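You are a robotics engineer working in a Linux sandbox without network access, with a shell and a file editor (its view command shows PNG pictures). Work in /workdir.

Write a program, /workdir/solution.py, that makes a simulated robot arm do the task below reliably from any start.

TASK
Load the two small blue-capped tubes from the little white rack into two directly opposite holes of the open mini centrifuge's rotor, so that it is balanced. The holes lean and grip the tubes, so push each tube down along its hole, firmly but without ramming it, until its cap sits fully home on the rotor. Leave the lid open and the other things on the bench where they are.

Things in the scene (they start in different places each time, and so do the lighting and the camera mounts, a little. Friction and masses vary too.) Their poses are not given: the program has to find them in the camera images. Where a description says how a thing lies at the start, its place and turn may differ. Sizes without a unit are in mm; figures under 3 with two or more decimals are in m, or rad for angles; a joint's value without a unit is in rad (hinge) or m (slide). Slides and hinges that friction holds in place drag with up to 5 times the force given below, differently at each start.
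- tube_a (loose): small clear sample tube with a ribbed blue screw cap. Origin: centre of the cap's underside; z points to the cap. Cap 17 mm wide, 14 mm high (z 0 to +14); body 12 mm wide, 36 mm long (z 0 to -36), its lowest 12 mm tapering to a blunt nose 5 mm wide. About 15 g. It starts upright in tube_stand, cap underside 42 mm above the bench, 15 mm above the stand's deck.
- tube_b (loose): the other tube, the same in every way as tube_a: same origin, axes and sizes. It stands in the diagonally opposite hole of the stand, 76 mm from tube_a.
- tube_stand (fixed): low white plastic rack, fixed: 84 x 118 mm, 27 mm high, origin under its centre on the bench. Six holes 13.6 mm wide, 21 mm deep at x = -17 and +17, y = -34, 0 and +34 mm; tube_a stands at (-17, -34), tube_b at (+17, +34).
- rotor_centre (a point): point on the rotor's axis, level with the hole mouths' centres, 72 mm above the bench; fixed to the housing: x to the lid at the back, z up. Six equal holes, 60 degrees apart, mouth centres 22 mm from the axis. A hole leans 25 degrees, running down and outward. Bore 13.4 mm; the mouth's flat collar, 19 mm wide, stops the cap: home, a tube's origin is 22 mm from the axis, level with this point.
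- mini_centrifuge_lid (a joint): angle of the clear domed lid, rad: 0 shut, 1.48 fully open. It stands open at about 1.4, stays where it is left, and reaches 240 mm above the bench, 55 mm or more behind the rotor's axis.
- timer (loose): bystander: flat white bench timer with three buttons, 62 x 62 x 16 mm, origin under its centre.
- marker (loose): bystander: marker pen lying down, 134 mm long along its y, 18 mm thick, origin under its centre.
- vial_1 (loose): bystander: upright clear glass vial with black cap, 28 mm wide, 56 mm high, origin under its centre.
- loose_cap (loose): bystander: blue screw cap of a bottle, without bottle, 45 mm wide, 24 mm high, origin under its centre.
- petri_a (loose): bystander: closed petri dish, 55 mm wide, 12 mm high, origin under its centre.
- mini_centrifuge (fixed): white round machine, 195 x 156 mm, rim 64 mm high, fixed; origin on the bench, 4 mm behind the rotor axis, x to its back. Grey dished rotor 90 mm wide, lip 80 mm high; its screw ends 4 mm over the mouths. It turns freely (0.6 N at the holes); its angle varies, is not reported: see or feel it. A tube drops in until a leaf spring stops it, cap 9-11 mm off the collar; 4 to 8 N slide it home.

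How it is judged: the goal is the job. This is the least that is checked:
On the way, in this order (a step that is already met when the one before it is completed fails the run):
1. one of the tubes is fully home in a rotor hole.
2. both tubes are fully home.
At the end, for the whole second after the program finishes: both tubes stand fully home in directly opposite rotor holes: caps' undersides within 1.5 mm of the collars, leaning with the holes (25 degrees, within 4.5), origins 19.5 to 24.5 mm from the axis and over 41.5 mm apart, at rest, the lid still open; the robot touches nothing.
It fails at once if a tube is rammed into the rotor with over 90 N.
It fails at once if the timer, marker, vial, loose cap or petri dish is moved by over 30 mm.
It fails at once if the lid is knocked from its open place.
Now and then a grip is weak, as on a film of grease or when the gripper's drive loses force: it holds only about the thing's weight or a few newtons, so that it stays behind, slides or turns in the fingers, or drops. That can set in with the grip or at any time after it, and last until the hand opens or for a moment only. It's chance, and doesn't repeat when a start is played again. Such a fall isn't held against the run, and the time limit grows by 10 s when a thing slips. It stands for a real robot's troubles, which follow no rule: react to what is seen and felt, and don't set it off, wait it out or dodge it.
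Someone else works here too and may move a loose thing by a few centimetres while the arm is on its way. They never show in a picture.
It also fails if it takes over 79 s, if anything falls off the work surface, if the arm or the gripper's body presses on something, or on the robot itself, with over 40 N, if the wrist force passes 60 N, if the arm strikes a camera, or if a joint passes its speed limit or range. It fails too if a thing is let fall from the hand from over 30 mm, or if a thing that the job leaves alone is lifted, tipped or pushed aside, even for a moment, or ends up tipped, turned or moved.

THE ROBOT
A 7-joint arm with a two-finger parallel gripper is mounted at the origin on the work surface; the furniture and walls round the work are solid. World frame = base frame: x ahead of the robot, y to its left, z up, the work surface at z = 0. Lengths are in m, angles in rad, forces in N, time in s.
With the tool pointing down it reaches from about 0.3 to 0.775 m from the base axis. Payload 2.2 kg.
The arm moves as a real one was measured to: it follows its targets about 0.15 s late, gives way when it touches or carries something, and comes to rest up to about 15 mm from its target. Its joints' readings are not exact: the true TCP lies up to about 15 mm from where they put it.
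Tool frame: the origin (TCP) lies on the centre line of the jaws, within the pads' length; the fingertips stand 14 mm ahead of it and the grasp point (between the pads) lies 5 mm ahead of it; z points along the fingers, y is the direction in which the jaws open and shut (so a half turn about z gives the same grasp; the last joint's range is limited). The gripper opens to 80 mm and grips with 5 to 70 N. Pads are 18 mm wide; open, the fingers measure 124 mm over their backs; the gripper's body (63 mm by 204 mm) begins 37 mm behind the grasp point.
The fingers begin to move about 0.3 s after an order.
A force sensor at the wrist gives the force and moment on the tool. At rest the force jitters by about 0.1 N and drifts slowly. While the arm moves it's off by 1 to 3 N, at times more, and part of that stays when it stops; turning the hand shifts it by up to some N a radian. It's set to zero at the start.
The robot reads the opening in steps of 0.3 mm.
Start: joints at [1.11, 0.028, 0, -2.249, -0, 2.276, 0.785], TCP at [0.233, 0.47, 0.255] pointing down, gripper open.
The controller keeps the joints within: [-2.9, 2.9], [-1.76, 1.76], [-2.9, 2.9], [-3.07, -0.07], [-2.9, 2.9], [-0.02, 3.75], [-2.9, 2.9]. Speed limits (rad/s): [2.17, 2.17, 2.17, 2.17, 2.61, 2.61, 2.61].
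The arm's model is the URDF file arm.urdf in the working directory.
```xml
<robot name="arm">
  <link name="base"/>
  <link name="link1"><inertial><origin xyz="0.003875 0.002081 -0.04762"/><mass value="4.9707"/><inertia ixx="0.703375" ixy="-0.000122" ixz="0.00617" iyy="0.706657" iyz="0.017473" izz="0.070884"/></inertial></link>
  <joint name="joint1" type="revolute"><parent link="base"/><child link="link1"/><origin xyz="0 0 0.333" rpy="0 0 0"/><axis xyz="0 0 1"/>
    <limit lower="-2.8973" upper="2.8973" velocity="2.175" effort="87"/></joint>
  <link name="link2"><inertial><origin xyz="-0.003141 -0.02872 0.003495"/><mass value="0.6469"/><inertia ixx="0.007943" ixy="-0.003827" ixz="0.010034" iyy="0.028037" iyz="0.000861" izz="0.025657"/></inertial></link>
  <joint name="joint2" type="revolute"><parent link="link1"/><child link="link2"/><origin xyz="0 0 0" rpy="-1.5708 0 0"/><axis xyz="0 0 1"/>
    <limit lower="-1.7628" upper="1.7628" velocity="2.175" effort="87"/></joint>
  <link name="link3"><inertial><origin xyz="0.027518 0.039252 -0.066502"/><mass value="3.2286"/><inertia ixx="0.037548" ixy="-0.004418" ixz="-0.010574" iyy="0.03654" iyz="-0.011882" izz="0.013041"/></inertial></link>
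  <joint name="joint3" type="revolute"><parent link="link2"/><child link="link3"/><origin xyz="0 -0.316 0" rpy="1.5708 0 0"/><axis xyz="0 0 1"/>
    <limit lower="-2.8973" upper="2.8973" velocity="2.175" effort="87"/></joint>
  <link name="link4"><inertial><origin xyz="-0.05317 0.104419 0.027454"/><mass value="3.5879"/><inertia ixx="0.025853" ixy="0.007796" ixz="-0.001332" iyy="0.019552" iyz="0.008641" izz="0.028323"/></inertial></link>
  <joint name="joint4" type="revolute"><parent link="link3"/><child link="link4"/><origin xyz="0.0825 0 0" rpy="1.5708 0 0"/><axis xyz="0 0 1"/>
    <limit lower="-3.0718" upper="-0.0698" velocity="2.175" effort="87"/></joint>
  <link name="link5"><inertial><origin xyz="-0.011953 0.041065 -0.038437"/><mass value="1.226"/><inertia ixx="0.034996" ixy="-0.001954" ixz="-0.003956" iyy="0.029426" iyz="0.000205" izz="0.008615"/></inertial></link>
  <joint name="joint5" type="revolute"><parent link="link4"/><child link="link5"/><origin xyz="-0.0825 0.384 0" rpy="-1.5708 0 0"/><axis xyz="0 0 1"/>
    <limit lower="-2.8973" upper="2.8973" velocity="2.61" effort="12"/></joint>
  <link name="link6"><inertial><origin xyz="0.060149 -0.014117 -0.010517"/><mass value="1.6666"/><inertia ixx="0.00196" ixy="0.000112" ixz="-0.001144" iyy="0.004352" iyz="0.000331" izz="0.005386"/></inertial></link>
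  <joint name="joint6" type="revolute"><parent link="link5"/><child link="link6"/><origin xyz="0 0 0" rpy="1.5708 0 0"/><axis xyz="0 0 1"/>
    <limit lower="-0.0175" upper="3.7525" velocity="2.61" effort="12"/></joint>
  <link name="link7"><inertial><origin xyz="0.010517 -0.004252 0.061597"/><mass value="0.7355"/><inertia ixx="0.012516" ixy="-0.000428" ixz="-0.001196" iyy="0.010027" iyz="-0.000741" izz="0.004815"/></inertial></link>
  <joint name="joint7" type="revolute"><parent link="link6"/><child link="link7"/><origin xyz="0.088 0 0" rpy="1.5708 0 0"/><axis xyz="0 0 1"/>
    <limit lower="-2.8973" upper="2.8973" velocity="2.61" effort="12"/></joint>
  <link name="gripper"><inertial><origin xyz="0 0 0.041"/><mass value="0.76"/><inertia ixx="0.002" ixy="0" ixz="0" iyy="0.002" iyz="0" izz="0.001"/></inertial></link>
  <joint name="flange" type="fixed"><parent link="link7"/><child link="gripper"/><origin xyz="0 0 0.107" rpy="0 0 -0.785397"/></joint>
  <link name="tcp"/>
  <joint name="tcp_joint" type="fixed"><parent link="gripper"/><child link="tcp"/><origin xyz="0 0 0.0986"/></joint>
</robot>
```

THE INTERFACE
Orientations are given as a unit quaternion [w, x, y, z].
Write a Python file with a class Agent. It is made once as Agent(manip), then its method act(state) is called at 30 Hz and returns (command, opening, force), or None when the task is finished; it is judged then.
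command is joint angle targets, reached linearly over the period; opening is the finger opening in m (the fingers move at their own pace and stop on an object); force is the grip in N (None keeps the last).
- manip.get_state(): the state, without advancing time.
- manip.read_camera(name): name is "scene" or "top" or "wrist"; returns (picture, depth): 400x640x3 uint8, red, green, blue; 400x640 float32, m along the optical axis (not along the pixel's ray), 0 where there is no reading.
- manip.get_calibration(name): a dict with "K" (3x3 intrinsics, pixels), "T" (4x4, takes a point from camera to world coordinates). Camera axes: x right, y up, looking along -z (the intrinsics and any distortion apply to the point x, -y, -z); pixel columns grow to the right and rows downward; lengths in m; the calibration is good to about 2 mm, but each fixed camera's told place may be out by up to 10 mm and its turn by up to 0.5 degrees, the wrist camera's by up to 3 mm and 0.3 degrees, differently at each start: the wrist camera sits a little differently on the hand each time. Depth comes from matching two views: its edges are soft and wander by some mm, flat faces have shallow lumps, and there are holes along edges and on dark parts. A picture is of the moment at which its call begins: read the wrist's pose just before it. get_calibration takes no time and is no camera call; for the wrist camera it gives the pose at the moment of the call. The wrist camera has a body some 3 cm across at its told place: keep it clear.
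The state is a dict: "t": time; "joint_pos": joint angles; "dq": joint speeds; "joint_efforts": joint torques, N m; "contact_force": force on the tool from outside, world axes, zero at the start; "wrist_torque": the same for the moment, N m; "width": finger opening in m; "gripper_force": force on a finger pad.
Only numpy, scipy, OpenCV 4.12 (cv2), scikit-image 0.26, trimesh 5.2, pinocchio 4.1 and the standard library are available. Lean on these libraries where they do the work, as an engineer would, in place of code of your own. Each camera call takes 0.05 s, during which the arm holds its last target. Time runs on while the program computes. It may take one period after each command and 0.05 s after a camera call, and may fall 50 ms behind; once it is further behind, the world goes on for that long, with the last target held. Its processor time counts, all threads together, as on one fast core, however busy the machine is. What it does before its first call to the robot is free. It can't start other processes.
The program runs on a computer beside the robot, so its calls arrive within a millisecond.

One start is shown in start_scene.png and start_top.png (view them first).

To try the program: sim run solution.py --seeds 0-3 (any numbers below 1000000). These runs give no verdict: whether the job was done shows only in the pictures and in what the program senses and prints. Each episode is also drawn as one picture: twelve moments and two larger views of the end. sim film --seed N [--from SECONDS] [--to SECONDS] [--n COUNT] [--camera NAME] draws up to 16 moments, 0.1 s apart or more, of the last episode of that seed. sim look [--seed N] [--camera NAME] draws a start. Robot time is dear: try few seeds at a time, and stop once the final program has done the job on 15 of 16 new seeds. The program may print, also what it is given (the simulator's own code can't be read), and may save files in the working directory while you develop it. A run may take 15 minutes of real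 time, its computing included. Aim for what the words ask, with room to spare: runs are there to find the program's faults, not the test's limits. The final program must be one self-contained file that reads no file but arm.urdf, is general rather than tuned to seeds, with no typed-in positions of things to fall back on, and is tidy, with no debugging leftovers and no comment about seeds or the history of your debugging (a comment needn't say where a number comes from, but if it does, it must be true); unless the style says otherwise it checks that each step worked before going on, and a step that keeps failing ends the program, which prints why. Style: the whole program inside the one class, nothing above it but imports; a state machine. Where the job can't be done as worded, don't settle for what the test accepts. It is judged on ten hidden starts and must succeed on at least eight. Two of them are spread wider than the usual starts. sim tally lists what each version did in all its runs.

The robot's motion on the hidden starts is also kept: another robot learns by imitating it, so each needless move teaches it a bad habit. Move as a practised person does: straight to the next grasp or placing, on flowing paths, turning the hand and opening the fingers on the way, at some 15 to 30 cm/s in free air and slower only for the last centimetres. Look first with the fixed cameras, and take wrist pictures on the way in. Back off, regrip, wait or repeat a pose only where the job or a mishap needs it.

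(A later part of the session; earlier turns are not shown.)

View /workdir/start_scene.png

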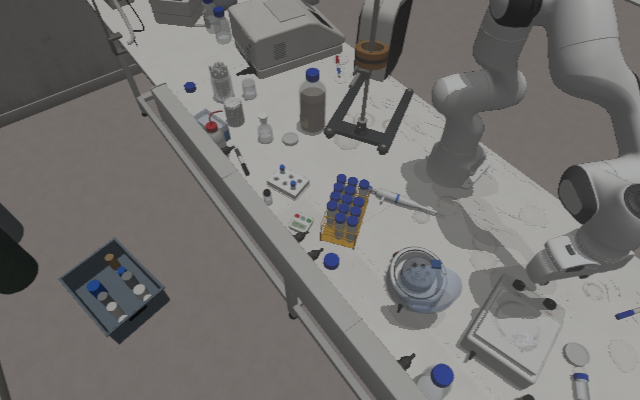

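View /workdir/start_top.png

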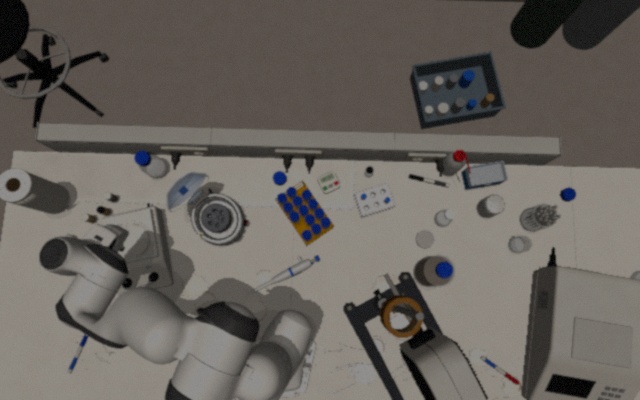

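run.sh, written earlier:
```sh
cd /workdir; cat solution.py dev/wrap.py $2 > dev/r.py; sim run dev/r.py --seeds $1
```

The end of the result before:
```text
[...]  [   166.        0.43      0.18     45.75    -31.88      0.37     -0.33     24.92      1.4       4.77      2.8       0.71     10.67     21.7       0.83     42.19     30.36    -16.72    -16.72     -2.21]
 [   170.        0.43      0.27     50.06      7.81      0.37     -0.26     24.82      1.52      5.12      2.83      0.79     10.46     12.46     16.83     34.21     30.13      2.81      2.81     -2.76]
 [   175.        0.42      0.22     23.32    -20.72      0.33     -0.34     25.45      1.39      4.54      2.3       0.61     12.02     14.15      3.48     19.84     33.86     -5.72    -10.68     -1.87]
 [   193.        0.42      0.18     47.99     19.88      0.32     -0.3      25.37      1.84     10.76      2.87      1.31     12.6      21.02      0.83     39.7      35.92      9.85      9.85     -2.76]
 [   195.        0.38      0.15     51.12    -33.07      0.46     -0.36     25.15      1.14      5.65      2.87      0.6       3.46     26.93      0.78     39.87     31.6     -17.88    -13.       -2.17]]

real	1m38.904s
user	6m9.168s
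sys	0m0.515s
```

```bash
cd /workdir; PYTHONPATH=dev python - <<'E'
from ed import *
method('shift','''
    def shift(self, q, point):
        """Posture q with its TCP moved to the point by base, shoulder and elbow; the wrist only keeps its pitch."""
        axes = self.jacobian(q, self.tcp)[3:]
        joints = np.eye(7)[:, [0, 1, 3]]
        joints[5] = -axes[:, 5] @ axes @ joints
        for _ in range(5):
            jacobian = self.jacobian(q, self.tcp)[:3] @ joints
            error = point - self.pose(q).translation
            q = q + joints @ np.linalg.solve(jacobian.T @ jacobian + 1e-3 * np.eye(3), jacobian.T @ error)
        return q
''')
method('solve','''
    def solve(self, tool, q, margin=0.03):
        """Inverse kinematics near q, within the joint ranges, position first: the posture and the error left."""
        low, high = self.low + margin, self.high - margin
        weights = np.array([1, 1, 1, 0.1, 0.1, 0.1])
        q = np.clip(q, low, high)
        free = np.ones(7)
        for _ in range(25):
            now = self.pose(q)
            turn = pin.log3(tool.rotation @ now.rotation.T)
            error = weights * np.concatenate([tool.translation - now.translation, turn])
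            jacobian = weights[:, None] * self.jacobian(q, self.tcp) * free
            step = jacobian.T @ np.linalg.solve(jacobian @ jacobian.T + 1e-5 * np.eye(6), error)
            size = np.abs(step).max()
            if size < 3e-5:
                break
            unbounded = q + step * min(1, 0.3 / size)
            q = np.minimum(np.maximum(unbounded, low), high)
            free *= q == unbounded
        return q, np.linalg.norm(error)
''')
method('plan_at_rotor','''
    def plan_at_rotor(self, grip, hole, winding):
        """Cost and posture for a tube over its hole; winding is the sign of the last joint.

        The hand must stay clear of the lid and of the centrifuge's neighbours all the way down,
        and its jaws near the rotor's tangent, where the dish is lowest.
        """
        mouth, axis = hole
        stroke = (self.BODY_LENGTH + self.HOVER) * axis
        easy = self.easy_posture(mouth + stroke, 2.5 * winding)
        turn = np.linspace(0, 2 * np.pi, 48, endpoint=False)[:, None]
        rim = (self.rotor + (0.072 - 0.017 * np.cos(turn)) * self.heading(self.lid_angle)
               + 0.075 * np.sin(turn) * self.heading(self.lid_angle + np.pi / 2)
               + (0.088 + 0.08 * np.cos(turn)) * self.UP)
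        swept = np.vstack([rim, rim + stroke / 2, rim + stroke, self.rotor + self.neighbours + stroke])
        options = [(np.inf, easy)]
        for swing in np.radians(np.arange(-30, 31, 5)):
            tool = self.tool_for(grip, (mouth + stroke, axis), -self.heading(self.lid_angle + swing))
            skew = tool.rotation[:, 1] @ self.unit(mouth - self.rotor)
            if abs(skew) > 0.5 or self.pose(easy).rotation[:, 0] @ tool.rotation[:, 0] < 0.6:
                continue
            room = self.hand_room(tool, swept)
            q, miss = self.solve(tool, easy, margin=0.1)
            strain = np.sum((q - easy)[:6] ** 2) + 1e4 * miss
            options.append((strain + (max(0, 0.016 - room) / 0.005) ** 2 + (skew / 0.2) ** 2, q))
        return min(options, key=lambda option: option[0])
''')
method('plan_at_rack','''
    def plan_at_rack(self, grip, origin):
        """The posture for an upright tube that adds the least turning and is clear there and on the way out."""
        near = self.obstacles[np.linalg.norm(self.obstacles[:, :2] - origin[:2], axis=1) < 0.32]
        tall = near[near[:, 2] > 0.12]
        onward = self.postures[self.loaded]
        span = self.pose(onward).translation - origin
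        options = []
        for last_joint in np.linspace(-2.6, 2.6, 21):
            easy = self.easy_posture(origin, last_joint)
            q, miss = self.solve(self.tool_for(grip, (origin, self.UP), self.pose(easy).rotation[:, 0]), easy, 0.2)
            effort = sum(np.sum((q - other) ** 2) for other in (self.target, onward, easy, easy))
            options.append((effort + 1e4 * miss, q))
        least, best = np.inf, None
        for effort, q in sorted(options, key=lambda option: option[0]):
            if effort > least:
                break
            way = [q] + [self.shift(q + share ** 2 * (onward - q), np.r_[(origin + share * span)[:2], height])
                         for share, height in ((0, 0.12), (0.04, 0.19), (0.15, 0.21), (0.3, self.TRAVEL_HEIGHT))]
            room = min(self.arm_room(step, tall).min(initial=self.hand_room(self.pose(step), near)) for step in way)
            cost = effort + (max(0, 0.035 - room) / 0.004) ** 2
            if cost < least:
                least, best = cost, q
        return best
''')
edit('''        # Servo.
''','''        self.low, self.high = self.model.lowerPositionLimit.copy(), self.model.upperPositionLimit.copy()
        self.low[2], self.high[2] = -0.9, 0.9  # further round, the shoulder nears a singularity in transit

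        # Servo.
''','''("tcp", "gripper"))

''','''("tcp", "gripper"))
''',
'self.obstacles = self.other_blues = None','''None
        self.obstacles = self.neighbours = self.other_blues = None''',
'''axis=1) > 0.15)]
''','''axis=1) > 0.15)]
        around = self.obstacles - self.rotor
        beside = around @ self.heading(self.lid_angle) < 0.05
        self.neighbours = around[beside & (np.abs(np.hypot(*around[:, :2].T) - 0.135) < 0.04) & (around[:, 2] > 0)]
''','miss < 1e-4 and','miss < 1e-4 and','return min(body.min(), wrist.min(), camera.min())','return np.min([body, wrist, camera], initial=1.0)')
edit('>.8]','>.68]','R[:,18])>15','R[:,18])>18',f='dev/kin.py')
E
time OPENBLAS_NUM_THREADS=1 python dev/kin.py 200
```

```text
multiprocessing.pool.RemoteTraceback: 
"""
Traceback (most recent call last):
  File "/workdir/dev/kin.py", line 34, in one
    while a.act(a.st) is not None:
          ~~~~~^^^^^^
  File "/workdir/solution.py", line 103, in act
    return next(self.running), self.opening, self.GRIP_FORCE
           ~~~~^^^^^^^^^^^^^^
  File "/workdir/dev/kin.py", line 23, in survey
    s.postures=s.plan_loading([s.lid_angle])[1];yield s.drive(s.target);return 'REACH'
               ~~~~~~~~~~~~~~^^^^^^^^^^^^^^^
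  File "/workdir/solution.py", line 379, in plan_loading
    costs, postures = zip(*(self.plan_at_rotor(self.slanted_grip(slant), self.hole(angle + turn), winding)
                      ~~~^^^^^^^^^^^^^^^^^^^^^^^^^^^^^^^^^^^^^^^^^^^^^^^^^^^^^^^^^^^^^^^^^^^^^^^^^^^^^^^^^
  File "/workdir/solution.py", line 379, in <genexpr>
    costs, postures = zip(*(self.plan_at_rotor(self.slanted_grip(slant), self.hole(angle + turn), winding)
                            ~~~~~~~~~~~~~~~~~~^^^^^^^^^^^^^^^^^^^^^^^^^^^^^^^^^^^^^^^^^^^^^^^^^^^^^^^^^^^^
  File "/workdir/solution.py", line 397, in plan_at_rotor
    swept = np.vstack([rim, rim + stroke / 2, rim + stroke, self.rotor + self.neighbours + stroke])
                                                            ~~~~~~~~~~~^~~~~~~~~~~~~~~~~
TypeError: unsupported operand type(s) for +: 'float' and 'NoneType'
"""

The above exception was the direct cause of the following exception:

Traceback (most recent call last):
  File "/workdir/dev/kin.py", line 43, in <module>
    R=np.array(Pool(4).map(one,range(int(sys.argv[1]))));np.set_printoptions(precision=2,linewidth=260,threshold=99999)
               ~~~~~~~~~~~^^^^^^^^^^^^^^^^^^^^^^^^^^^^^
TypeError: unsupported operand type(s) for +: 'float' and 'NoneType'

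real	0m2.005s
user	0m1.689s
sys	0m0.448s
```

```bash
cd /workdir; PYTHONPATH=dev python - <<'E'
from ed import *
edit("        s.postures=s.plan_loading([s.lid","        n=O-s.rotor;s.neighbours=n[(n@s.heading(s.lid_angle)<.05)&(abs(np.hypot(*n[:,:2].T)-.135)<.04)&(n[:,2]>0)]\n        s.postures=s.plan_loading([s.lid",f='dev/kin.py')
E
time OPENBLAS_NUM_THREADS=1 python dev/kin.py 200
```

```text
seed rx ry lid psi tx ty T vmax amax q7 q3 lid hand t arm tip skew skew q7
[  0.     0.37   0.14  20.47 -46.51   0.31  -0.39  23.58   0.94   4.12   2.11   0.15  -6.5    5.79   0.73  23.33  27.04 -27.56 -26.61  -2.8 ]
[199.     0.46   0.29  58.08  28.79   0.5   -0.23  27.72   1.65  12.54   2.87   0.87  14.17  31.1   22.48  84.85  39.7   28.76  18.57   2.8 ]
[[  1.     0.42   0.28  26.05 -29.14   0.38  -0.32  25.85   1.21   4.12   2.35   0.7   12.84  22.71   0.88  38.2   29.55 -14.05 -18.91  -1.65]
 [  2.     0.4    0.19  48.8  -43.28   0.45  -0.28  24.48   1.04   9.24   2.87   0.31   5.8   29.83   0.73  40.94  31.52 -27.56 -22.88  -1.96]
 [  7.     0.43   0.28  50.81  22.7    0.38  -0.25  24.85   1.51   4.75   2.8    0.74  13.82  25.81   0.73  55.67  29.66  22.32  12.64  -2.8 ]
 [ 10.     0.44   0.18  49.2  -40.24   0.43  -0.35  25.15   1.31   8.55   2.87   0.87   9.46  24.63   0.83  29.69  30.17 -24.72 -24.72  -2.13]
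 [ 11.     0.38   0.21  43.98 -42.26   0.34  -0.24  24.15   1.64   5.5    2.87   0.7    8.28  21.9    0.88  29.46  32.59 -26.61 -26.61  -1.82]
 [ 13.     0.45   0.27  52.19  23.49   0.32  -0.24  25.2    1.41   5.63   2.8    0.76  14.17  20.01   0.83  59.06  30.63  23.07  13.41  -2.8 ]
 [ 15.     0.43   0.26  33.9   28.79   0.45  -0.36  26.32   1.01   4.39   2.8    0.58  11.48  25.05   0.83  39.79  28.11  13.7   18.57  -2.8 ]
 [ 18.     0.41   0.24  33.86 -28.9    0.44  -0.31  25.38   0.98   4.52   2.6    0.42  12.98  25.74   0.78  32.31  30.08 -13.81 -18.68  -1.82]
 [ 33.     0.41   0.23  56.   -40.75   0.45  -0.33  25.35   1.05   5.71   2.87   0.87   9.17  27.84   0.73  53.28  29.44 -25.2  -25.2   -2.11]
 [ 35.     0.4    0.21  57.05  -0.25   0.39  -0.39  27.52   1.65  12.54   2.87   0.87   8.59  24.28   0.88  31.17  28.21 -15.14 -15.14   2.8 ]
 [ 43.     0.43   0.14  21.19 -30.84   0.45  -0.35  24.98   1.02   4.69   2.46   0.53  10.53   5.79  22.08  45.39  30.02 -15.71 -15.71  -1.74]
 [ 44.     0.39   0.19  37.36 -39.22   0.37  -0.27  24.55   1.41   6.53   2.85   0.57  10.05  23.02   0.78  67.24  30.58 -23.76 -23.76  -1.79]
 [ 71.     0.39   0.22  50.23 -12.15   0.36  -0.38  26.02   1.4    4.83   2.63   0.67  10.53   6.6   17.18  23.33  29.96  -2.15  -2.15  -2.61]
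 [ 72.     0.44   0.16  32.48 -25.63   0.35  -0.33  25.05   1.4    5.03   2.7    0.59  12.93  14.27  22.08  55.3   30.11 -10.59 -15.5   -2.04]
 [ 83.     0.4    0.14  45.06 -26.62   0.39  -0.35  24.82   1.4    5.18   2.82   0.7   10.05  12.63  21.88  46.88  30.35 -11.56 -11.56  -2.29]
 [ 91.     0.4    0.28  52.52 -34.97   0.35  -0.26  24.88   1.4    4.52   2.75   0.47  11.14  20.32   0.88  40.63  39.7  -19.71 -19.71  -2.03]
 [ 93.     0.46   0.22  38.41 -12.32   0.47  -0.38  26.02   1.08   4.67   2.45   0.45  10.57  12.25  16.68  37.96  31.51  -2.32  -2.32  -2.38]
 [103.     0.4    0.17  27.53 -35.93   0.47  -0.28  24.35   1.04   5.2    2.65   0.4   11.31  31.1    0.73  65.01  29.13 -20.64 -20.64  -1.69]
 [109.     0.42   0.27  49.8  -29.91   0.43  -0.3   25.38   1.21   4.43   2.81   0.24  12.93  25.24   0.88  48.79  29.14 -14.8  -19.65  -2.13]
 [123.     0.43   0.15  29.04 -17.98   0.35  -0.26  23.72   1.4    4.82   2.33   0.47   9.56  10.69  20.78  38.58  29.81  -7.96  -2.98  -2.16]
 [126.     0.39   0.26  27.85 -29.12   0.36  -0.35  26.22   1.4    4.45   2.54   0.68  13.01  21.87   0.88  36.3   38.04 -14.03 -18.89  -1.62]
 [127.     0.38   0.17  32.13 -37.54   0.38  -0.3   24.38   1.4    7.01   2.8    0.43  10.92  21.46   0.88  29.36  37.85 -22.17 -22.17  -1.71]
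 [142.     0.39   0.17  44.14 -46.51   0.39  -0.33  24.88   1.4    5.96   2.87   0.87   4.96  23.85   0.78  41.34  32.02 -25.91 -25.91  -1.81]
 [144.     0.43   0.17  34.39 -28.86   0.39  -0.36  25.15   1.4    4.64   2.78   0.61  13.01  19.51  22.18  49.13  30.31 -13.78 -18.65  -2.  ]
 [145.     0.42   0.18  54.52  18.04   0.37  -0.32  25.68   1.55  11.08   2.87   0.71   2.65  21.39   0.83  57.    27.07   3.04  -1.96   2.76]
 [149.     0.38   0.18  29.09  15.21   0.42  -0.36  25.35   1.21   6.27   2.87   0.67  11.38  24.51   0.78  38.12  29.15  24.72   5.21  -2.8 ]
 [162.     0.39   0.19  44.06   4.75   0.34  -0.3   24.98   1.4    5.94   2.8    0.8    3.7   22.24   0.88  42.85  32.51  24.31   4.75  -2.8 ]
 [167.     0.38   0.24  42.9  -33.56   0.33  -0.3   25.25   1.4    4.96   2.68   0.58  10.91  21.46   0.88  35.32  36.43 -18.35 -18.35  -1.86]
 [168.     0.4    0.16  48.88  -0.5    0.43  -0.35  25.08   1.17   5.17   2.8    0.8   -6.5   27.6   10.18  29.49  29.02  28.76   4.5   -2.8 ]
 [180.     0.42   0.23  41.49 -29.03   0.37  -0.31  25.25   1.4    4.5    2.74   0.66  12.96  22.76   0.83  49.33  28.28 -13.94 -18.8   -2.01]
 [189.     0.41   0.16  38.45  11.18   0.39  -0.38  25.42   1.4    5.32   2.82   0.81   9.    19.69  10.08  29.55  28.87  25.8    6.17  -2.8 ]
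 [193.     0.42   0.18  47.99 -40.12   0.32  -0.3   24.82   1.41   6.55   2.87   0.87   9.53  21.     0.83  35.13  30.65 -24.61 -24.61  -2.04]
 [195.     0.38   0.15  51.12 -33.07   0.46  -0.36  25.62   1.41   6.35   2.86   0.59   3.46  28.03   0.78  39.92  33.39 -17.88 -13.    -2.19]]

real	1m32.487s
user	5m46.845s
sys	0m0.490s
```

```bash
cd /workdir; PYTHONPATH=dev python - <<'E'
from ed import *
edit('''            room = self.hand_room(tool, swept)
            q, miss = self.solve(tool, easy, margin=0.1)
            strain = np.sum((q - easy)[:6] ** 2) + 1e4 * miss
''','''            q, miss = self.solve(tool, easy, margin=0.1)
            room = self.hand_room(self.pose(q), swept)
            strain = np.sum((q - easy)[:6] ** 2) + (miss / 0.003) ** 2  # the bore has a few degrees of play
''')
edit("sk,a.postures[0][6]]","sk,a.postures[0][6],max(np.degrees(np.linalg.norm(a.pose(a.postures[k]).rotation@a.slanted_grip(a.GRIP_SLANTS[k])[1]-a.hole(a.hole_angle+k*np.pi)[1])) for k in(0,1)),T[np.argmin([a.hand_room(a.pose(q),rim(a)) for q in Q])]]",f='dev/kin.py')
E
time OPENBLAS_NUM_THREADS=1 python dev/kin.py 200
```

```text
seed rx ry lid psi tx ty T vmax amax q7 q3 lid hand t arm tip skew skew q7
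[  0.     0.37   0.14  20.47 -37.54   0.31  -0.39  23.58   0.94   4.12   2.11   0.15   0.06   6.6    0.73 -13.16  26.54 -22.17 -22.17  -2.8    0.     1.38]
[199.     0.46   0.29  58.08  29.16   0.5   -0.23  27.72   1.65  11.59   2.87   0.87  14.17  31.1   22.48  84.85  39.7   26.52  18.93   2.8    4.36  22.6 ]
[[  1.     0.42   0.28  26.05 -29.14   0.38  -0.32  25.85   1.21   4.12   2.35   0.7   12.84  22.71   0.88  38.2   29.55 -14.05 -18.91  -1.65   0.    12.68]
 [  2.     0.4    0.19  48.8   16.72   0.45  -0.28  25.62   1.46   8.99   2.87   0.87   0.06  29.83   0.73  47.38  27.6    1.72  -4.92   2.8    2.74  20.57]
 [ 11.     0.38   0.21  43.98  17.74   0.34  -0.24  24.15   1.65   5.41   2.85   0.85  12.01  21.9    0.88  28.21  32.02  23.62   7.73  -2.8    2.49  19.07]
 [ 15.     0.43   0.26  33.9   28.79   0.45  -0.36  26.32   1.01   4.39   2.8    0.58  11.48  25.05   0.83  39.79  28.11  13.7   18.57  -2.8    0.    13.02]
 [ 18.     0.41   0.24  33.86 -28.9    0.44  -0.31  25.38   0.98   4.52   2.6    0.42  12.98  25.74   0.78  32.31  30.08 -13.81 -18.68  -1.82   0.    12.65]
 [ 33.     0.41   0.23  56.    19.25   0.45  -0.33  26.72   1.46   9.39   2.87   0.87   7.19  22.96  17.48 -13.16  28.12   4.25   2.58   2.8    3.13  21.67]
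 [ 43.     0.43   0.14  21.19  29.16   0.45  -0.35  25.02   1.24   5.38   2.85   0.85   9.86  18.41  22.08  45.39  28.06  15.09  18.93  -2.8    2.19  12.58]
 [ 44.     0.39   0.19  37.36  20.78   0.37  -0.27  24.72   1.41   6.34   2.85   0.85  13.03  23.02   0.78  67.24  28.96  26.52  10.74  -2.8    2.48  19.63]
 [ 71.     0.39   0.22  50.23 -12.15   0.36  -0.38  26.02   1.4    4.83   2.63   0.67  10.53   6.6   17.18  23.33  29.96  -2.15  -2.15  -2.61   0.    20.93]
 [ 72.     0.44   0.16  32.48 -25.63   0.35  -0.33  25.05   1.4    5.03   2.7    0.59  12.93  14.27  22.08  55.3   30.11 -10.59 -15.5   -2.04   0.    12.48]
 [ 83.     0.4    0.14  45.06 -26.62   0.39  -0.35  24.82   1.4    5.18   2.82   0.7   10.05  12.63  21.88  46.88  30.35 -11.56 -11.56  -2.29   0.    19.73]
 [ 91.     0.4    0.28  52.52 -34.97   0.35  -0.26  24.88   1.4    4.52   2.75   0.47  11.14  20.32   0.88  40.63  39.7  -19.71 -19.71  -2.03   0.    19.8 ]
 [ 93.     0.46   0.22  38.41 -12.32   0.47  -0.38  26.02   1.08   4.67   2.45   0.45  10.57  12.25  16.68  37.96  31.51  -2.32  -2.32  -2.38   0.    20.93]
 [100.     0.44   0.23  34.09  28.49   0.44  -0.3   25.08   1.14   4.94   2.8    0.8   10.18  25.5    0.83  36.79  28.34  13.46  18.28  -2.8    0.11  12.52]
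 [123.     0.43   0.15  29.04 -17.98   0.35  -0.26  23.72   1.4    4.82   2.33   0.47   9.56  10.69  20.78  38.58  29.81  -7.96  -2.98  -2.16   0.    18.63]
 [126.     0.39   0.26  27.85 -29.12   0.36  -0.35  26.22   1.4    4.45   2.54   0.68  13.01  21.87   0.88  36.3   38.04 -14.03 -18.89  -1.62   0.    12.92]
 [127.     0.38   0.17  32.13 -37.54   0.38  -0.3   24.38   1.4    7.01   2.8    0.43  10.92  21.46   0.88  29.36  37.85 -22.17 -22.17  -1.71   0.     9.78]
 [142.     0.39   0.17  44.14  13.49   0.39  -0.33  24.92   1.4    5.53   2.85   0.85   9.68  23.75   0.78  44.29  27.92  25.28   8.47  -2.8    4.36   9.92]
 [144.     0.43   0.17  34.39 -28.86   0.39  -0.36  25.15   1.4    4.64   2.78   0.61  13.01  19.51  22.18  49.13  30.31 -13.78 -18.65  -2.     0.    12.52]
 [167.     0.38   0.24  42.9  -33.56   0.33  -0.3   25.25   1.4    4.96   2.68   0.58  10.91  21.46   0.88  35.32  36.43 -18.35 -18.35  -1.86   0.    20.13]
 [180.     0.42   0.23  41.49 -29.03   0.37  -0.31  25.25   1.4    4.5    2.74   0.66  12.96  22.76   0.83  49.33  28.28 -13.94 -18.8   -2.01   0.    12.45]
 [193.     0.42   0.18  47.99  19.88   0.32  -0.3   26.73   1.46  10.92   2.87   0.87   0.35  21.     0.83  39.76  37.11   4.87  -1.46   2.8    2.34  21.68]
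 [195.     0.38   0.15  51.12 -33.07   0.46  -0.36  25.15   1.11   5.71   2.86   0.59   3.46  26.86   0.78  39.92  32.78 -17.88 -13.    -2.19   0.    20.07]]

real	1m41.800s
user	6m23.348s
sys	0m0.557s
```

```bash
cd /workdir; time bash dev/run.sh 2,4,5,6; grep -h trace data/run_1743535.txt data/run_1632612.txt
```

```text
seed 2: ran (28.6 s, 0.13 s of it while the program computed)
  peaks (forces smoothed over 0.04 s; joint_speed as a share of its limit): {'wrist_N': 17.68, 'joint_speed': 0.61}
  printed:
    REACH@0.1 GRASP@4.2 CARRY@4.8 Recovering: the tube slipped out of the fingers.
    SEARCH@5.5 REACH@6.2 GRASP@7.5 CARRY@8.1 AIM@11.7 INSERT@11.7 [askew 4 gf 50] [gap -0.1] RELEASE@14.4 CHECK@14.8 [gap 0.5] REACH@14.9 GRASP@18.8 CARRY@19.5 AIM@23.2 INSERT@23.2 [askew 0 gf 50] [gap -0.4] RELEASE@25.9 CHECK@26.3 [gap 0.6] WITHDRAW@26.4 [gap 0.2] [gap 0.3] Both tubes are home in opposite holes.
    key 1743535 t 27.2
seed 4: ran (25.16 s, 0.06 s of it while the program computed)
  peaks (forces smoothed over 0.04 s; joint_speed as a share of its limit): {'wrist_N': 23.06, 'joint_speed': 0.53}
  printed:
    REACH@0.1 GRASP@4.2 CARRY@4.9 AIM@8.3 INSERT@8.3 [askew 0 gf 50] [gap -0.3] RELEASE@11.1 CHECK@11.6 [gap 0.2] REACH@11.7 GRASP@15.4 CARRY@16.1 AIM@19.7 INSERT@19.7 [askew 0 gf 50] [gap -0.4] RELEASE@22.4 CHECK@22.9 [gap 0.5] WITHDRAW@22.9 [gap 0.2] [gap 0.3] Both tubes are home in opposite holes.
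    key 1875854 t 23.75
seed 5: ran (26.13 s, 0.07 s of it while the program computed)
  peaks (forces smoothed over 0.04 s; joint_speed as a share of its limit): {'wrist_N': 17.81, 'joint_speed': 0.48}
  printed:
    REACH@0.1 GRASP@4.3 CARRY@5.0 AIM@8.7 INSERT@8.7 [askew 0 gf 50] [gap -0.2] RELEASE@11.5 CHECK@12.0 [gap 0.3] REACH@12.1 GRASP@16.1 CARRY@16.8 AIM@20.7 INSERT@20.7 [askew 0 gf 50] [gap -0.1] RELEASE@23.4 CHECK@23.9 [gap 0.7] WITHDRAW@24.0 [gap 0.1] [gap 0.5] Both tubes are home in opposite holes.
    key 1632612 t 24.7833
seed 6: ran (23.72 s, 0.08 s of it while the program computed)
  peaks (forces smoothed over 0.04 s; joint_speed as a share of its limit): {'wrist_N': 18.04, 'joint_speed': 0.65}
  printed:
    REACH@0.1 GRASP@4.1 CARRY@4.7 AIM@7.8 INSERT@7.8 [askew 0 gf 50] [gap -0.3] RELEASE@10.4 CHECK@10.9 [gap 0.0] REACH@11.0 GRASP@14.4 CARRY@15.0 AIM@18.4 INSERT@18.4 [askew 0 gf 50] [gap -0.6] RELEASE@21.0 CHECK@21.5 [gap 0.3] WITHDRAW@21.6 [gap 0.2] [gap 0.3] Both tubes are home in opposite holes.
    key 1692725 t 22.3667
seed 2 drawn, picture: /workdir/pics/film_20_2.png
seed 4 drawn, picture: /workdir/pics/film_20_4.png
seed 5 drawn, picture: /workdir/pics/film_20_5.png
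seed 6 drawn, picture: /workdir/pics/film_20_6.png
4 run
8.50      trace [2.6 0.2 0.5] [ 0.2 23.5  0. ]
10.25      trace [-2.2 -0.5 -0.4] [  0.  -27.3  -0.1]
10.50      trace [ 0.1 -0.2 -0. ] [ 1.3 -0.1  0.4]
10.75      trace [ 0.1 -0.3 -0.1] [ 2.  -0.5  0.7]
11.00      trace [0.2 0.2 0. ] [ 0.6 -0.4  0.2]
11.65      trace [ 0.1  0.5 -0.1] [ 0.9 -1.   0.3]
19.83      trace [ 0.1 -0.   0.1] [ 0.4 -0.7 -0.2]
21.85      trace [ 0.  -0.1  0.1] [-0.5 -0.7  0.3]
22.10      trace [-0.1  0.   0.1] [ 0.3 -0.9 -0.2]
22.35      trace [ 0.  -0.1  0.1] [-0.1 -0.7  0.1]
22.60      trace [-0.   0.1  0.1] [-0.2 -0.5  0.1]
23.25      trace [-0.  -0.1  0.1] [ 0.3 -0.7 -0.1]
5.38      trace [ 1.1 -0.3 -0.3] [-0.2 -0.  -0. ]
7.30      trace [ 1.2 -0.2 -0.4] [-0.3  0.7 -0.1]
7.55      trace [ 1.2  0.  -0.2] [ 0.2 -0.1  0. ]
7.80      trace [ 1.1 -0.3 -0.4] [-0.6  0.2 -0.2]
8.05      trace [ 1.2  0.2 -0.3] [-1.2 -0.5 -0.3]
8.70      trace [ 1.3 -0.2 -0.4] [-0.5 -0.4 -0.1]
17.12      trace [ 1.1  0.  -1. ] [ 0.2 -0.9 -0.1]
19.33      trace [ 0.9 -0.  -1. ] [ 0.2 -0.9 -0.1]
19.58      trace [ 1. -0. -1.] [ 0.2 -0.7 -0.1]
19.83      trace [ 1.  -0.1 -0.9] [-0.1 -0.7  0. ]
20.08      trace [ 1. -0. -1.] [ 0.9 -0.7 -0.5]
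20.70      trace [ 1.   0.  -0.9] [ 0.5 -0.4 -0.3]

real	2m42.809s
user	0m0.079s
sys	0m0.013s
```

```bash
cd /workdir; python dev/show.py 1743535 3.5 15; python dev/tr.py 1743535 4.1 8.8 2
```

View /workdir/pics/s.png

```text
4.12 REACH [ 347. -253.   63.] err [-0.   0.5 -0.7] F [-0.3 -0.3 -0. ] w 38.0 gf 0
4.18 GRASP [ 348. -253.   62.] err [ 0.3  0.3 -1.1] F [-0.6 -0.  -0.2] w 38.0 gf 0
4.25 GRASP [ 348. -253.   62.] err [ 0.3  0.3 -0.9] F [0.2 0.  0.3] w 38.0 gf 0
4.32 GRASP [ 348. -253.   62.] err [ 0.4  0.3 -0.7] F [-0.1  0.3  0.3] w 38.0 gf 0
4.38 GRASP [ 348. -253.   62.] err [ 0.4  0.3 -0.7] F [-0.   0.2  0.3] w 38.0 gf 0
4.45 GRASP [ 348. -253.   62.] err [ 0.4  0.3 -0.7] F [0.1 0.3 0.3] w 38.0 gf 0
4.52 GRASP [ 348. -253.   62.] err [ 0.4  0.3 -0.7] F [-0.   0.3  0.4] w 37.0 gf 0
4.58 GRASP [ 348. -253.   62.] err [ 0.4  0.2 -0.7] F [0.1 0.3 0.3] w 31.9 gf 0
4.65 GRASP [ 348. -253.   62.] err [ 0.4  0.3 -0.7] F [0.2 0.2 0.3] w 25.5 gf 0
4.72 GRASP [ 348. -253.   62.] err [ 0.4  0.2 -0.7] F [0.2 0.2 0.4] w 18.8 gf 0
4.78 GRASP [ 348. -254.   62.] err [ 0.3  0.2 -0.7] F [0.2 0.3 0.4] w 14.4 gf 50
4.85 CARRY [ 348. -254.   62.] err [ 0.3  0.2 -0.7] F [0.3 0.3 0.2] w 14.1 gf 50 [-375.3 -356.8  141.9] [0.5 0.1 0. ]
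4.92 CARRY [ 348. -254.   62.] err [ 0.3  0.2 -0.7] F [0.2 0.2 0.1] w 14.1 gf 50 [-375.3 -356.8  141.9] [ 0.4  0.  -0. ]
4.98 CARRY [ 348. -254.   62.] err [ 0.4  0.1 -0.9] F [ 0.   0.2 -0.9] w 15.1 gf 9 [-375.2 -356.9  142.1] [-0.3  0.1 -0.9]
5.05 CARRY [ 348. -254.   63.] err [ 0.9 -0.4 -1.1] F [-0.4  0.2 -1.1] w 15.8 gf 1 [-374.7 -357.6  143.1] [-0.7  0.4 -0.9]
5.12 CARRY [ 349. -255.   67.] err [ 1.2 -0.9 -1.6] F [-0.  -0.5 -1.8] w 15.5 gf 1 [-373.2 -358.2  146.2] [-1.1 -0.4 -1.5]
5.18 CARRY [ 349. -255.   73.] err [ 1.2 -1.2 -1.7] F [ 0.  -0.4 -2.3] w 9.1 gf 0 [-370.6 -358.5  152.4] [-1.2 -0.4 -2. ]
5.25 CARRY [ 349. -255.   84.] err [ 1.  -1.4 -1.4] F [ 0.8  0.6 -1.2] w 2.4 gf 0 [-366.4 -358.5  162. ] [ 0.4  0.  -1.6]
5.32 CARRY [ 348. -255.   98.] err [ 0.8 -1.6  0.7] F [ 0.5  0.3 -0.6] w 0.7 gf 0 [-360.8 -358.5  174.9] [ 0.3 -0.1 -0.8]
5.38 CARRY [ 348. -255.  110.] err [ 0.6 -1.9  3.8] F [0.  0.6 0.9] w 0.3 gf 0 [-356.  -358.3  186.2] [0.7 0.5 0.6]
5.45 CARRY [ 347. -255.  117.] err [-0.3 -1.5  4.6] F [-0.3 -0.3  1.5] w 0.3 gf 0 [-353.7 -357.2  192.6] [ 0.2 -0.1  1.5]
5.52 SEARCH [ 345. -254.  119.] err [-1.4 -0.8  3.4] F [-0.9 -0.   1.6] w 0.3 gf 0
5.58 SEARCH [ 345. -253.  117.] err [-2.3  0.   1.4] F [-0.9  1.   0.3] w 0.3 gf 0
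5.65 SEARCH [ 344. -253.  114.] err [-2.5  0.2 -0.9] F [-0.2  0.4 -0.6] w 0.3 gf 0
5.72 SEARCH [ 345. -253.  113.] err [-2.4  0.3 -2. ] F [-0.   0.1 -0.2] w 0.3 gf 0
5.78 SEARCH [ 345. -253.  114.] err [-1.8 -0.1 -1.7] F [-0.2  0.2  0.5] w 0.3 gf 0
5.85 SEARCH [ 346. -254.  114.] err [-0.8 -0.6 -1.1] F [-0.1 -0.3  0.3] w 3.7 gf 0
5.92 SEARCH [ 347. -254.  115.] err [-0.2 -0.8 -0.7] F [-0.  -0.2  0.2] w 9.7 gf 0
5.98 SEARCH [ 347. -254.  115.] err [-0.1 -0.8 -0.6] F [-0.2  0.3  0. ] w 16.1 gf 0
6.05 SEARCH [ 347. -254.  115.] err [-0.1 -0.7 -0.6] F [-0.3  0.3  0.1] w 22.8 gf 0
6.12 SEARCH [ 347. -254.  115.] err [-0.1 -0.7 -0.6] F [-0.1  0.2  0. ] w 29.6 gf 0
6.18 REACH [ 347. -254.  115.] err [-0.1 -0.7 -0.6] F [-0.1  0.3  0. ] w 35.3 gf 0
6.35 REACH [ 347. -254.  115.] err [-0.1 -0.7 -0.8] F [-0.1  0.3  0.1] w 38.0 gf 0
6.42 REACH [ 347. -254.  115.] err [-0.  -0.7 -1.7] F [-0.3  0.3 -0.6] w 38.0 gf 0
6.48 REACH [ 347. -253.  117.] err [ 0.1 -0.4 -2.5] F [ 0.1  0.3 -0.7] w 38.0 gf 0
6.60 REACH [ 348. -252.  124.] err [1.2 1.  0.5] F [-0.2 -0.7 -0.1] w 38.0 gf 0
6.67 REACH [ 349. -251.  127.] err [1.9 1.5 5. ] F [ 0.3 -0.8  1.7] w 38.0 gf 0
6.73 REACH [ 348. -251.  124.] err [1.8 1.4 6.9] F [1.4 0.5 1.3] w 38.0 gf 0
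6.85 REACH [ 345. -251.  106.] err [-0.8  1.   2.7] F [ 0.8 -0.1  1.5] w 38.0 gf 0
6.92 REACH [ 344. -250.   93.] err [-1.8  1.7 -1.8] F [-0.6 -0.3  1.1] w 38.0 gf 0
6.98 REACH [ 345. -250.   83.] err [-1.4  1.9 -4.5] F [ 0.7 -0.2 -0.6] w 38.0 gf 0
7.10 REACH [ 346. -250.   75.] err [ 0.6  1.  -3. ] F [0.5 0.5 0.2] w 38.0 gf 0
7.17 REACH [ 347. -251.   74.] err [ 1.   0.3 -0.7] F [0.6 0.4 0.3] w 38.0 gf 0
7.23 REACH [ 347. -251.   72.] err [0.9 0.  1.6] F [-0.3  0.3  0.6] w 38.0 gf 0
7.30 REACH [ 347. -251.   70.] err [0.5 0.  3. ] F [0.2 0.1 1. ] w 38.0 gf 0
7.37 REACH [ 347. -251.   68.] err [0.2 0.3 3. ] F [-0.4  0.4  0.2] w 38.0 gf 0
7.43 REACH [ 346. -251.   65.] err [-0.1  0.7  1.8] F [-0.1 -0.2 -0. ] w 38.0 gf 0
7.50 GRASP [ 346. -250.   63.] err [-0.3  1.   0.5] F [ 0.1  0.3 -0.3] w 38.0 gf 0
7.57 GRASP [ 346. -250.   62.] err [-0.5  1.2 -0.3] F [-0.2  0.2  0.1] w 38.0 gf 0
7.63 GRASP [ 346. -250.   62.] err [-0.6  1.2 -0.4] F [-0.1  0.2  0.1] w 38.0 gf 0
7.70 GRASP [ 346. -250.   62.] err [-0.4  1.1 -0.3] F [-0.1  0.3 -0. ] w 38.0 gf 0
7.77 GRASP [ 346. -251.   62.] err [-0.2  0.9 -0.2] F [-0.3  0.3 -0.1] w 38.0 gf 0
7.83 GRASP [ 346. -251.   62.] err [-0.2  0.7 -0.1] F [-0.1 -0.   0. ] w 34.6 gf 0
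7.90 GRASP [ 346. -251.   62.] err [-0.2  0.6 -0.1] F [-0.3  0.2 -0.1] w 28.9 gf 0
7.97 GRASP [ 346. -251.   62.] err [-0.2  0.6 -0.1] F [-0.1  0.2  0.1] w 22.2 gf 0
8.03 GRASP [ 346. -251.   62.] err [-0.2  0.6 -0.1] F [0.  0.4 0.2] w 15.8 gf 0
8.10 GRASP [ 346. -251.   62.] err [-0.2  0.6 -0.1] F [-0.   0.2  0.3] w 14.1 gf 50
8.17 CARRY [ 346. -251.   62.] err [-0.2  0.6 -0.1] F [0.  0.2 0.1] w 14.1 gf 50 [-376.  -354.1  142.2] [0.1 0.1 0. ]
8.23 CARRY [ 346. -251.   62.] err [-0.2  0.6 -0.2] F [-0.1  0.3  0.2] w 14.1 gf 50 [-376.  -354.1  142.2] [0.2 0.3 0.1]
8.30 CARRY [ 346. -251.   63.] err [-0.1  0.5 -0.8] F [-0.3  0.6 -0.5] w 14.1 gf 50 [-375.8 -354.3  142.4] [-0.1  0.7 -0.5]
8.37 CARRY [ 347. -251.   64.] err [ 0.5  0.1 -1.8] F [-0.3  0.2 -1.2] w 14.1 gf 50 [-375.  -355.1  143.7] [-0.6  0.4 -1.1]
8.43 CARRY [ 347. -252.   69.] err [ 1.  -0.4 -2.6] F [ 0.   0.1 -2.3] w 14.1 gf 50 [-373.  -355.7  147.6] [-0.9  0.  -2.1]
8.50 CARRY [ 348. -252.   77.] err [ 1.4 -0.7 -2.9] F [ 0.3 -0.8 -2.1] w 14.1 gf 50 [-369.7 -353.5  155.4] [-1.1 -0.8 -1.8]
8.62 CARRY [ 349. -253.  101.] err [ 2.2 -1.3 -1.6] F [-0.  -0.5 -2. ] w 14.1 gf 50 [-359.2 -354.5  177.3] [-1.1 -0.4 -1.7]
8.68 CARRY [ 349. -253.  118.] err [ 2.2 -1.3 -0.8] F [ 0.3  0.7 -1.9] w 14.1 gf 50 [-352.  -354.4  192.6] [-0.2  0.4 -2. ]
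8.75 CARRY [ 348. -252.  137.] err [ 1.5 -0.7  0.2] F [ 1.5  0.2 -1.7] w 14.1 gf 50 [-344.  -353.6  210.2] [ 0.5 -0.8 -2.1]
```

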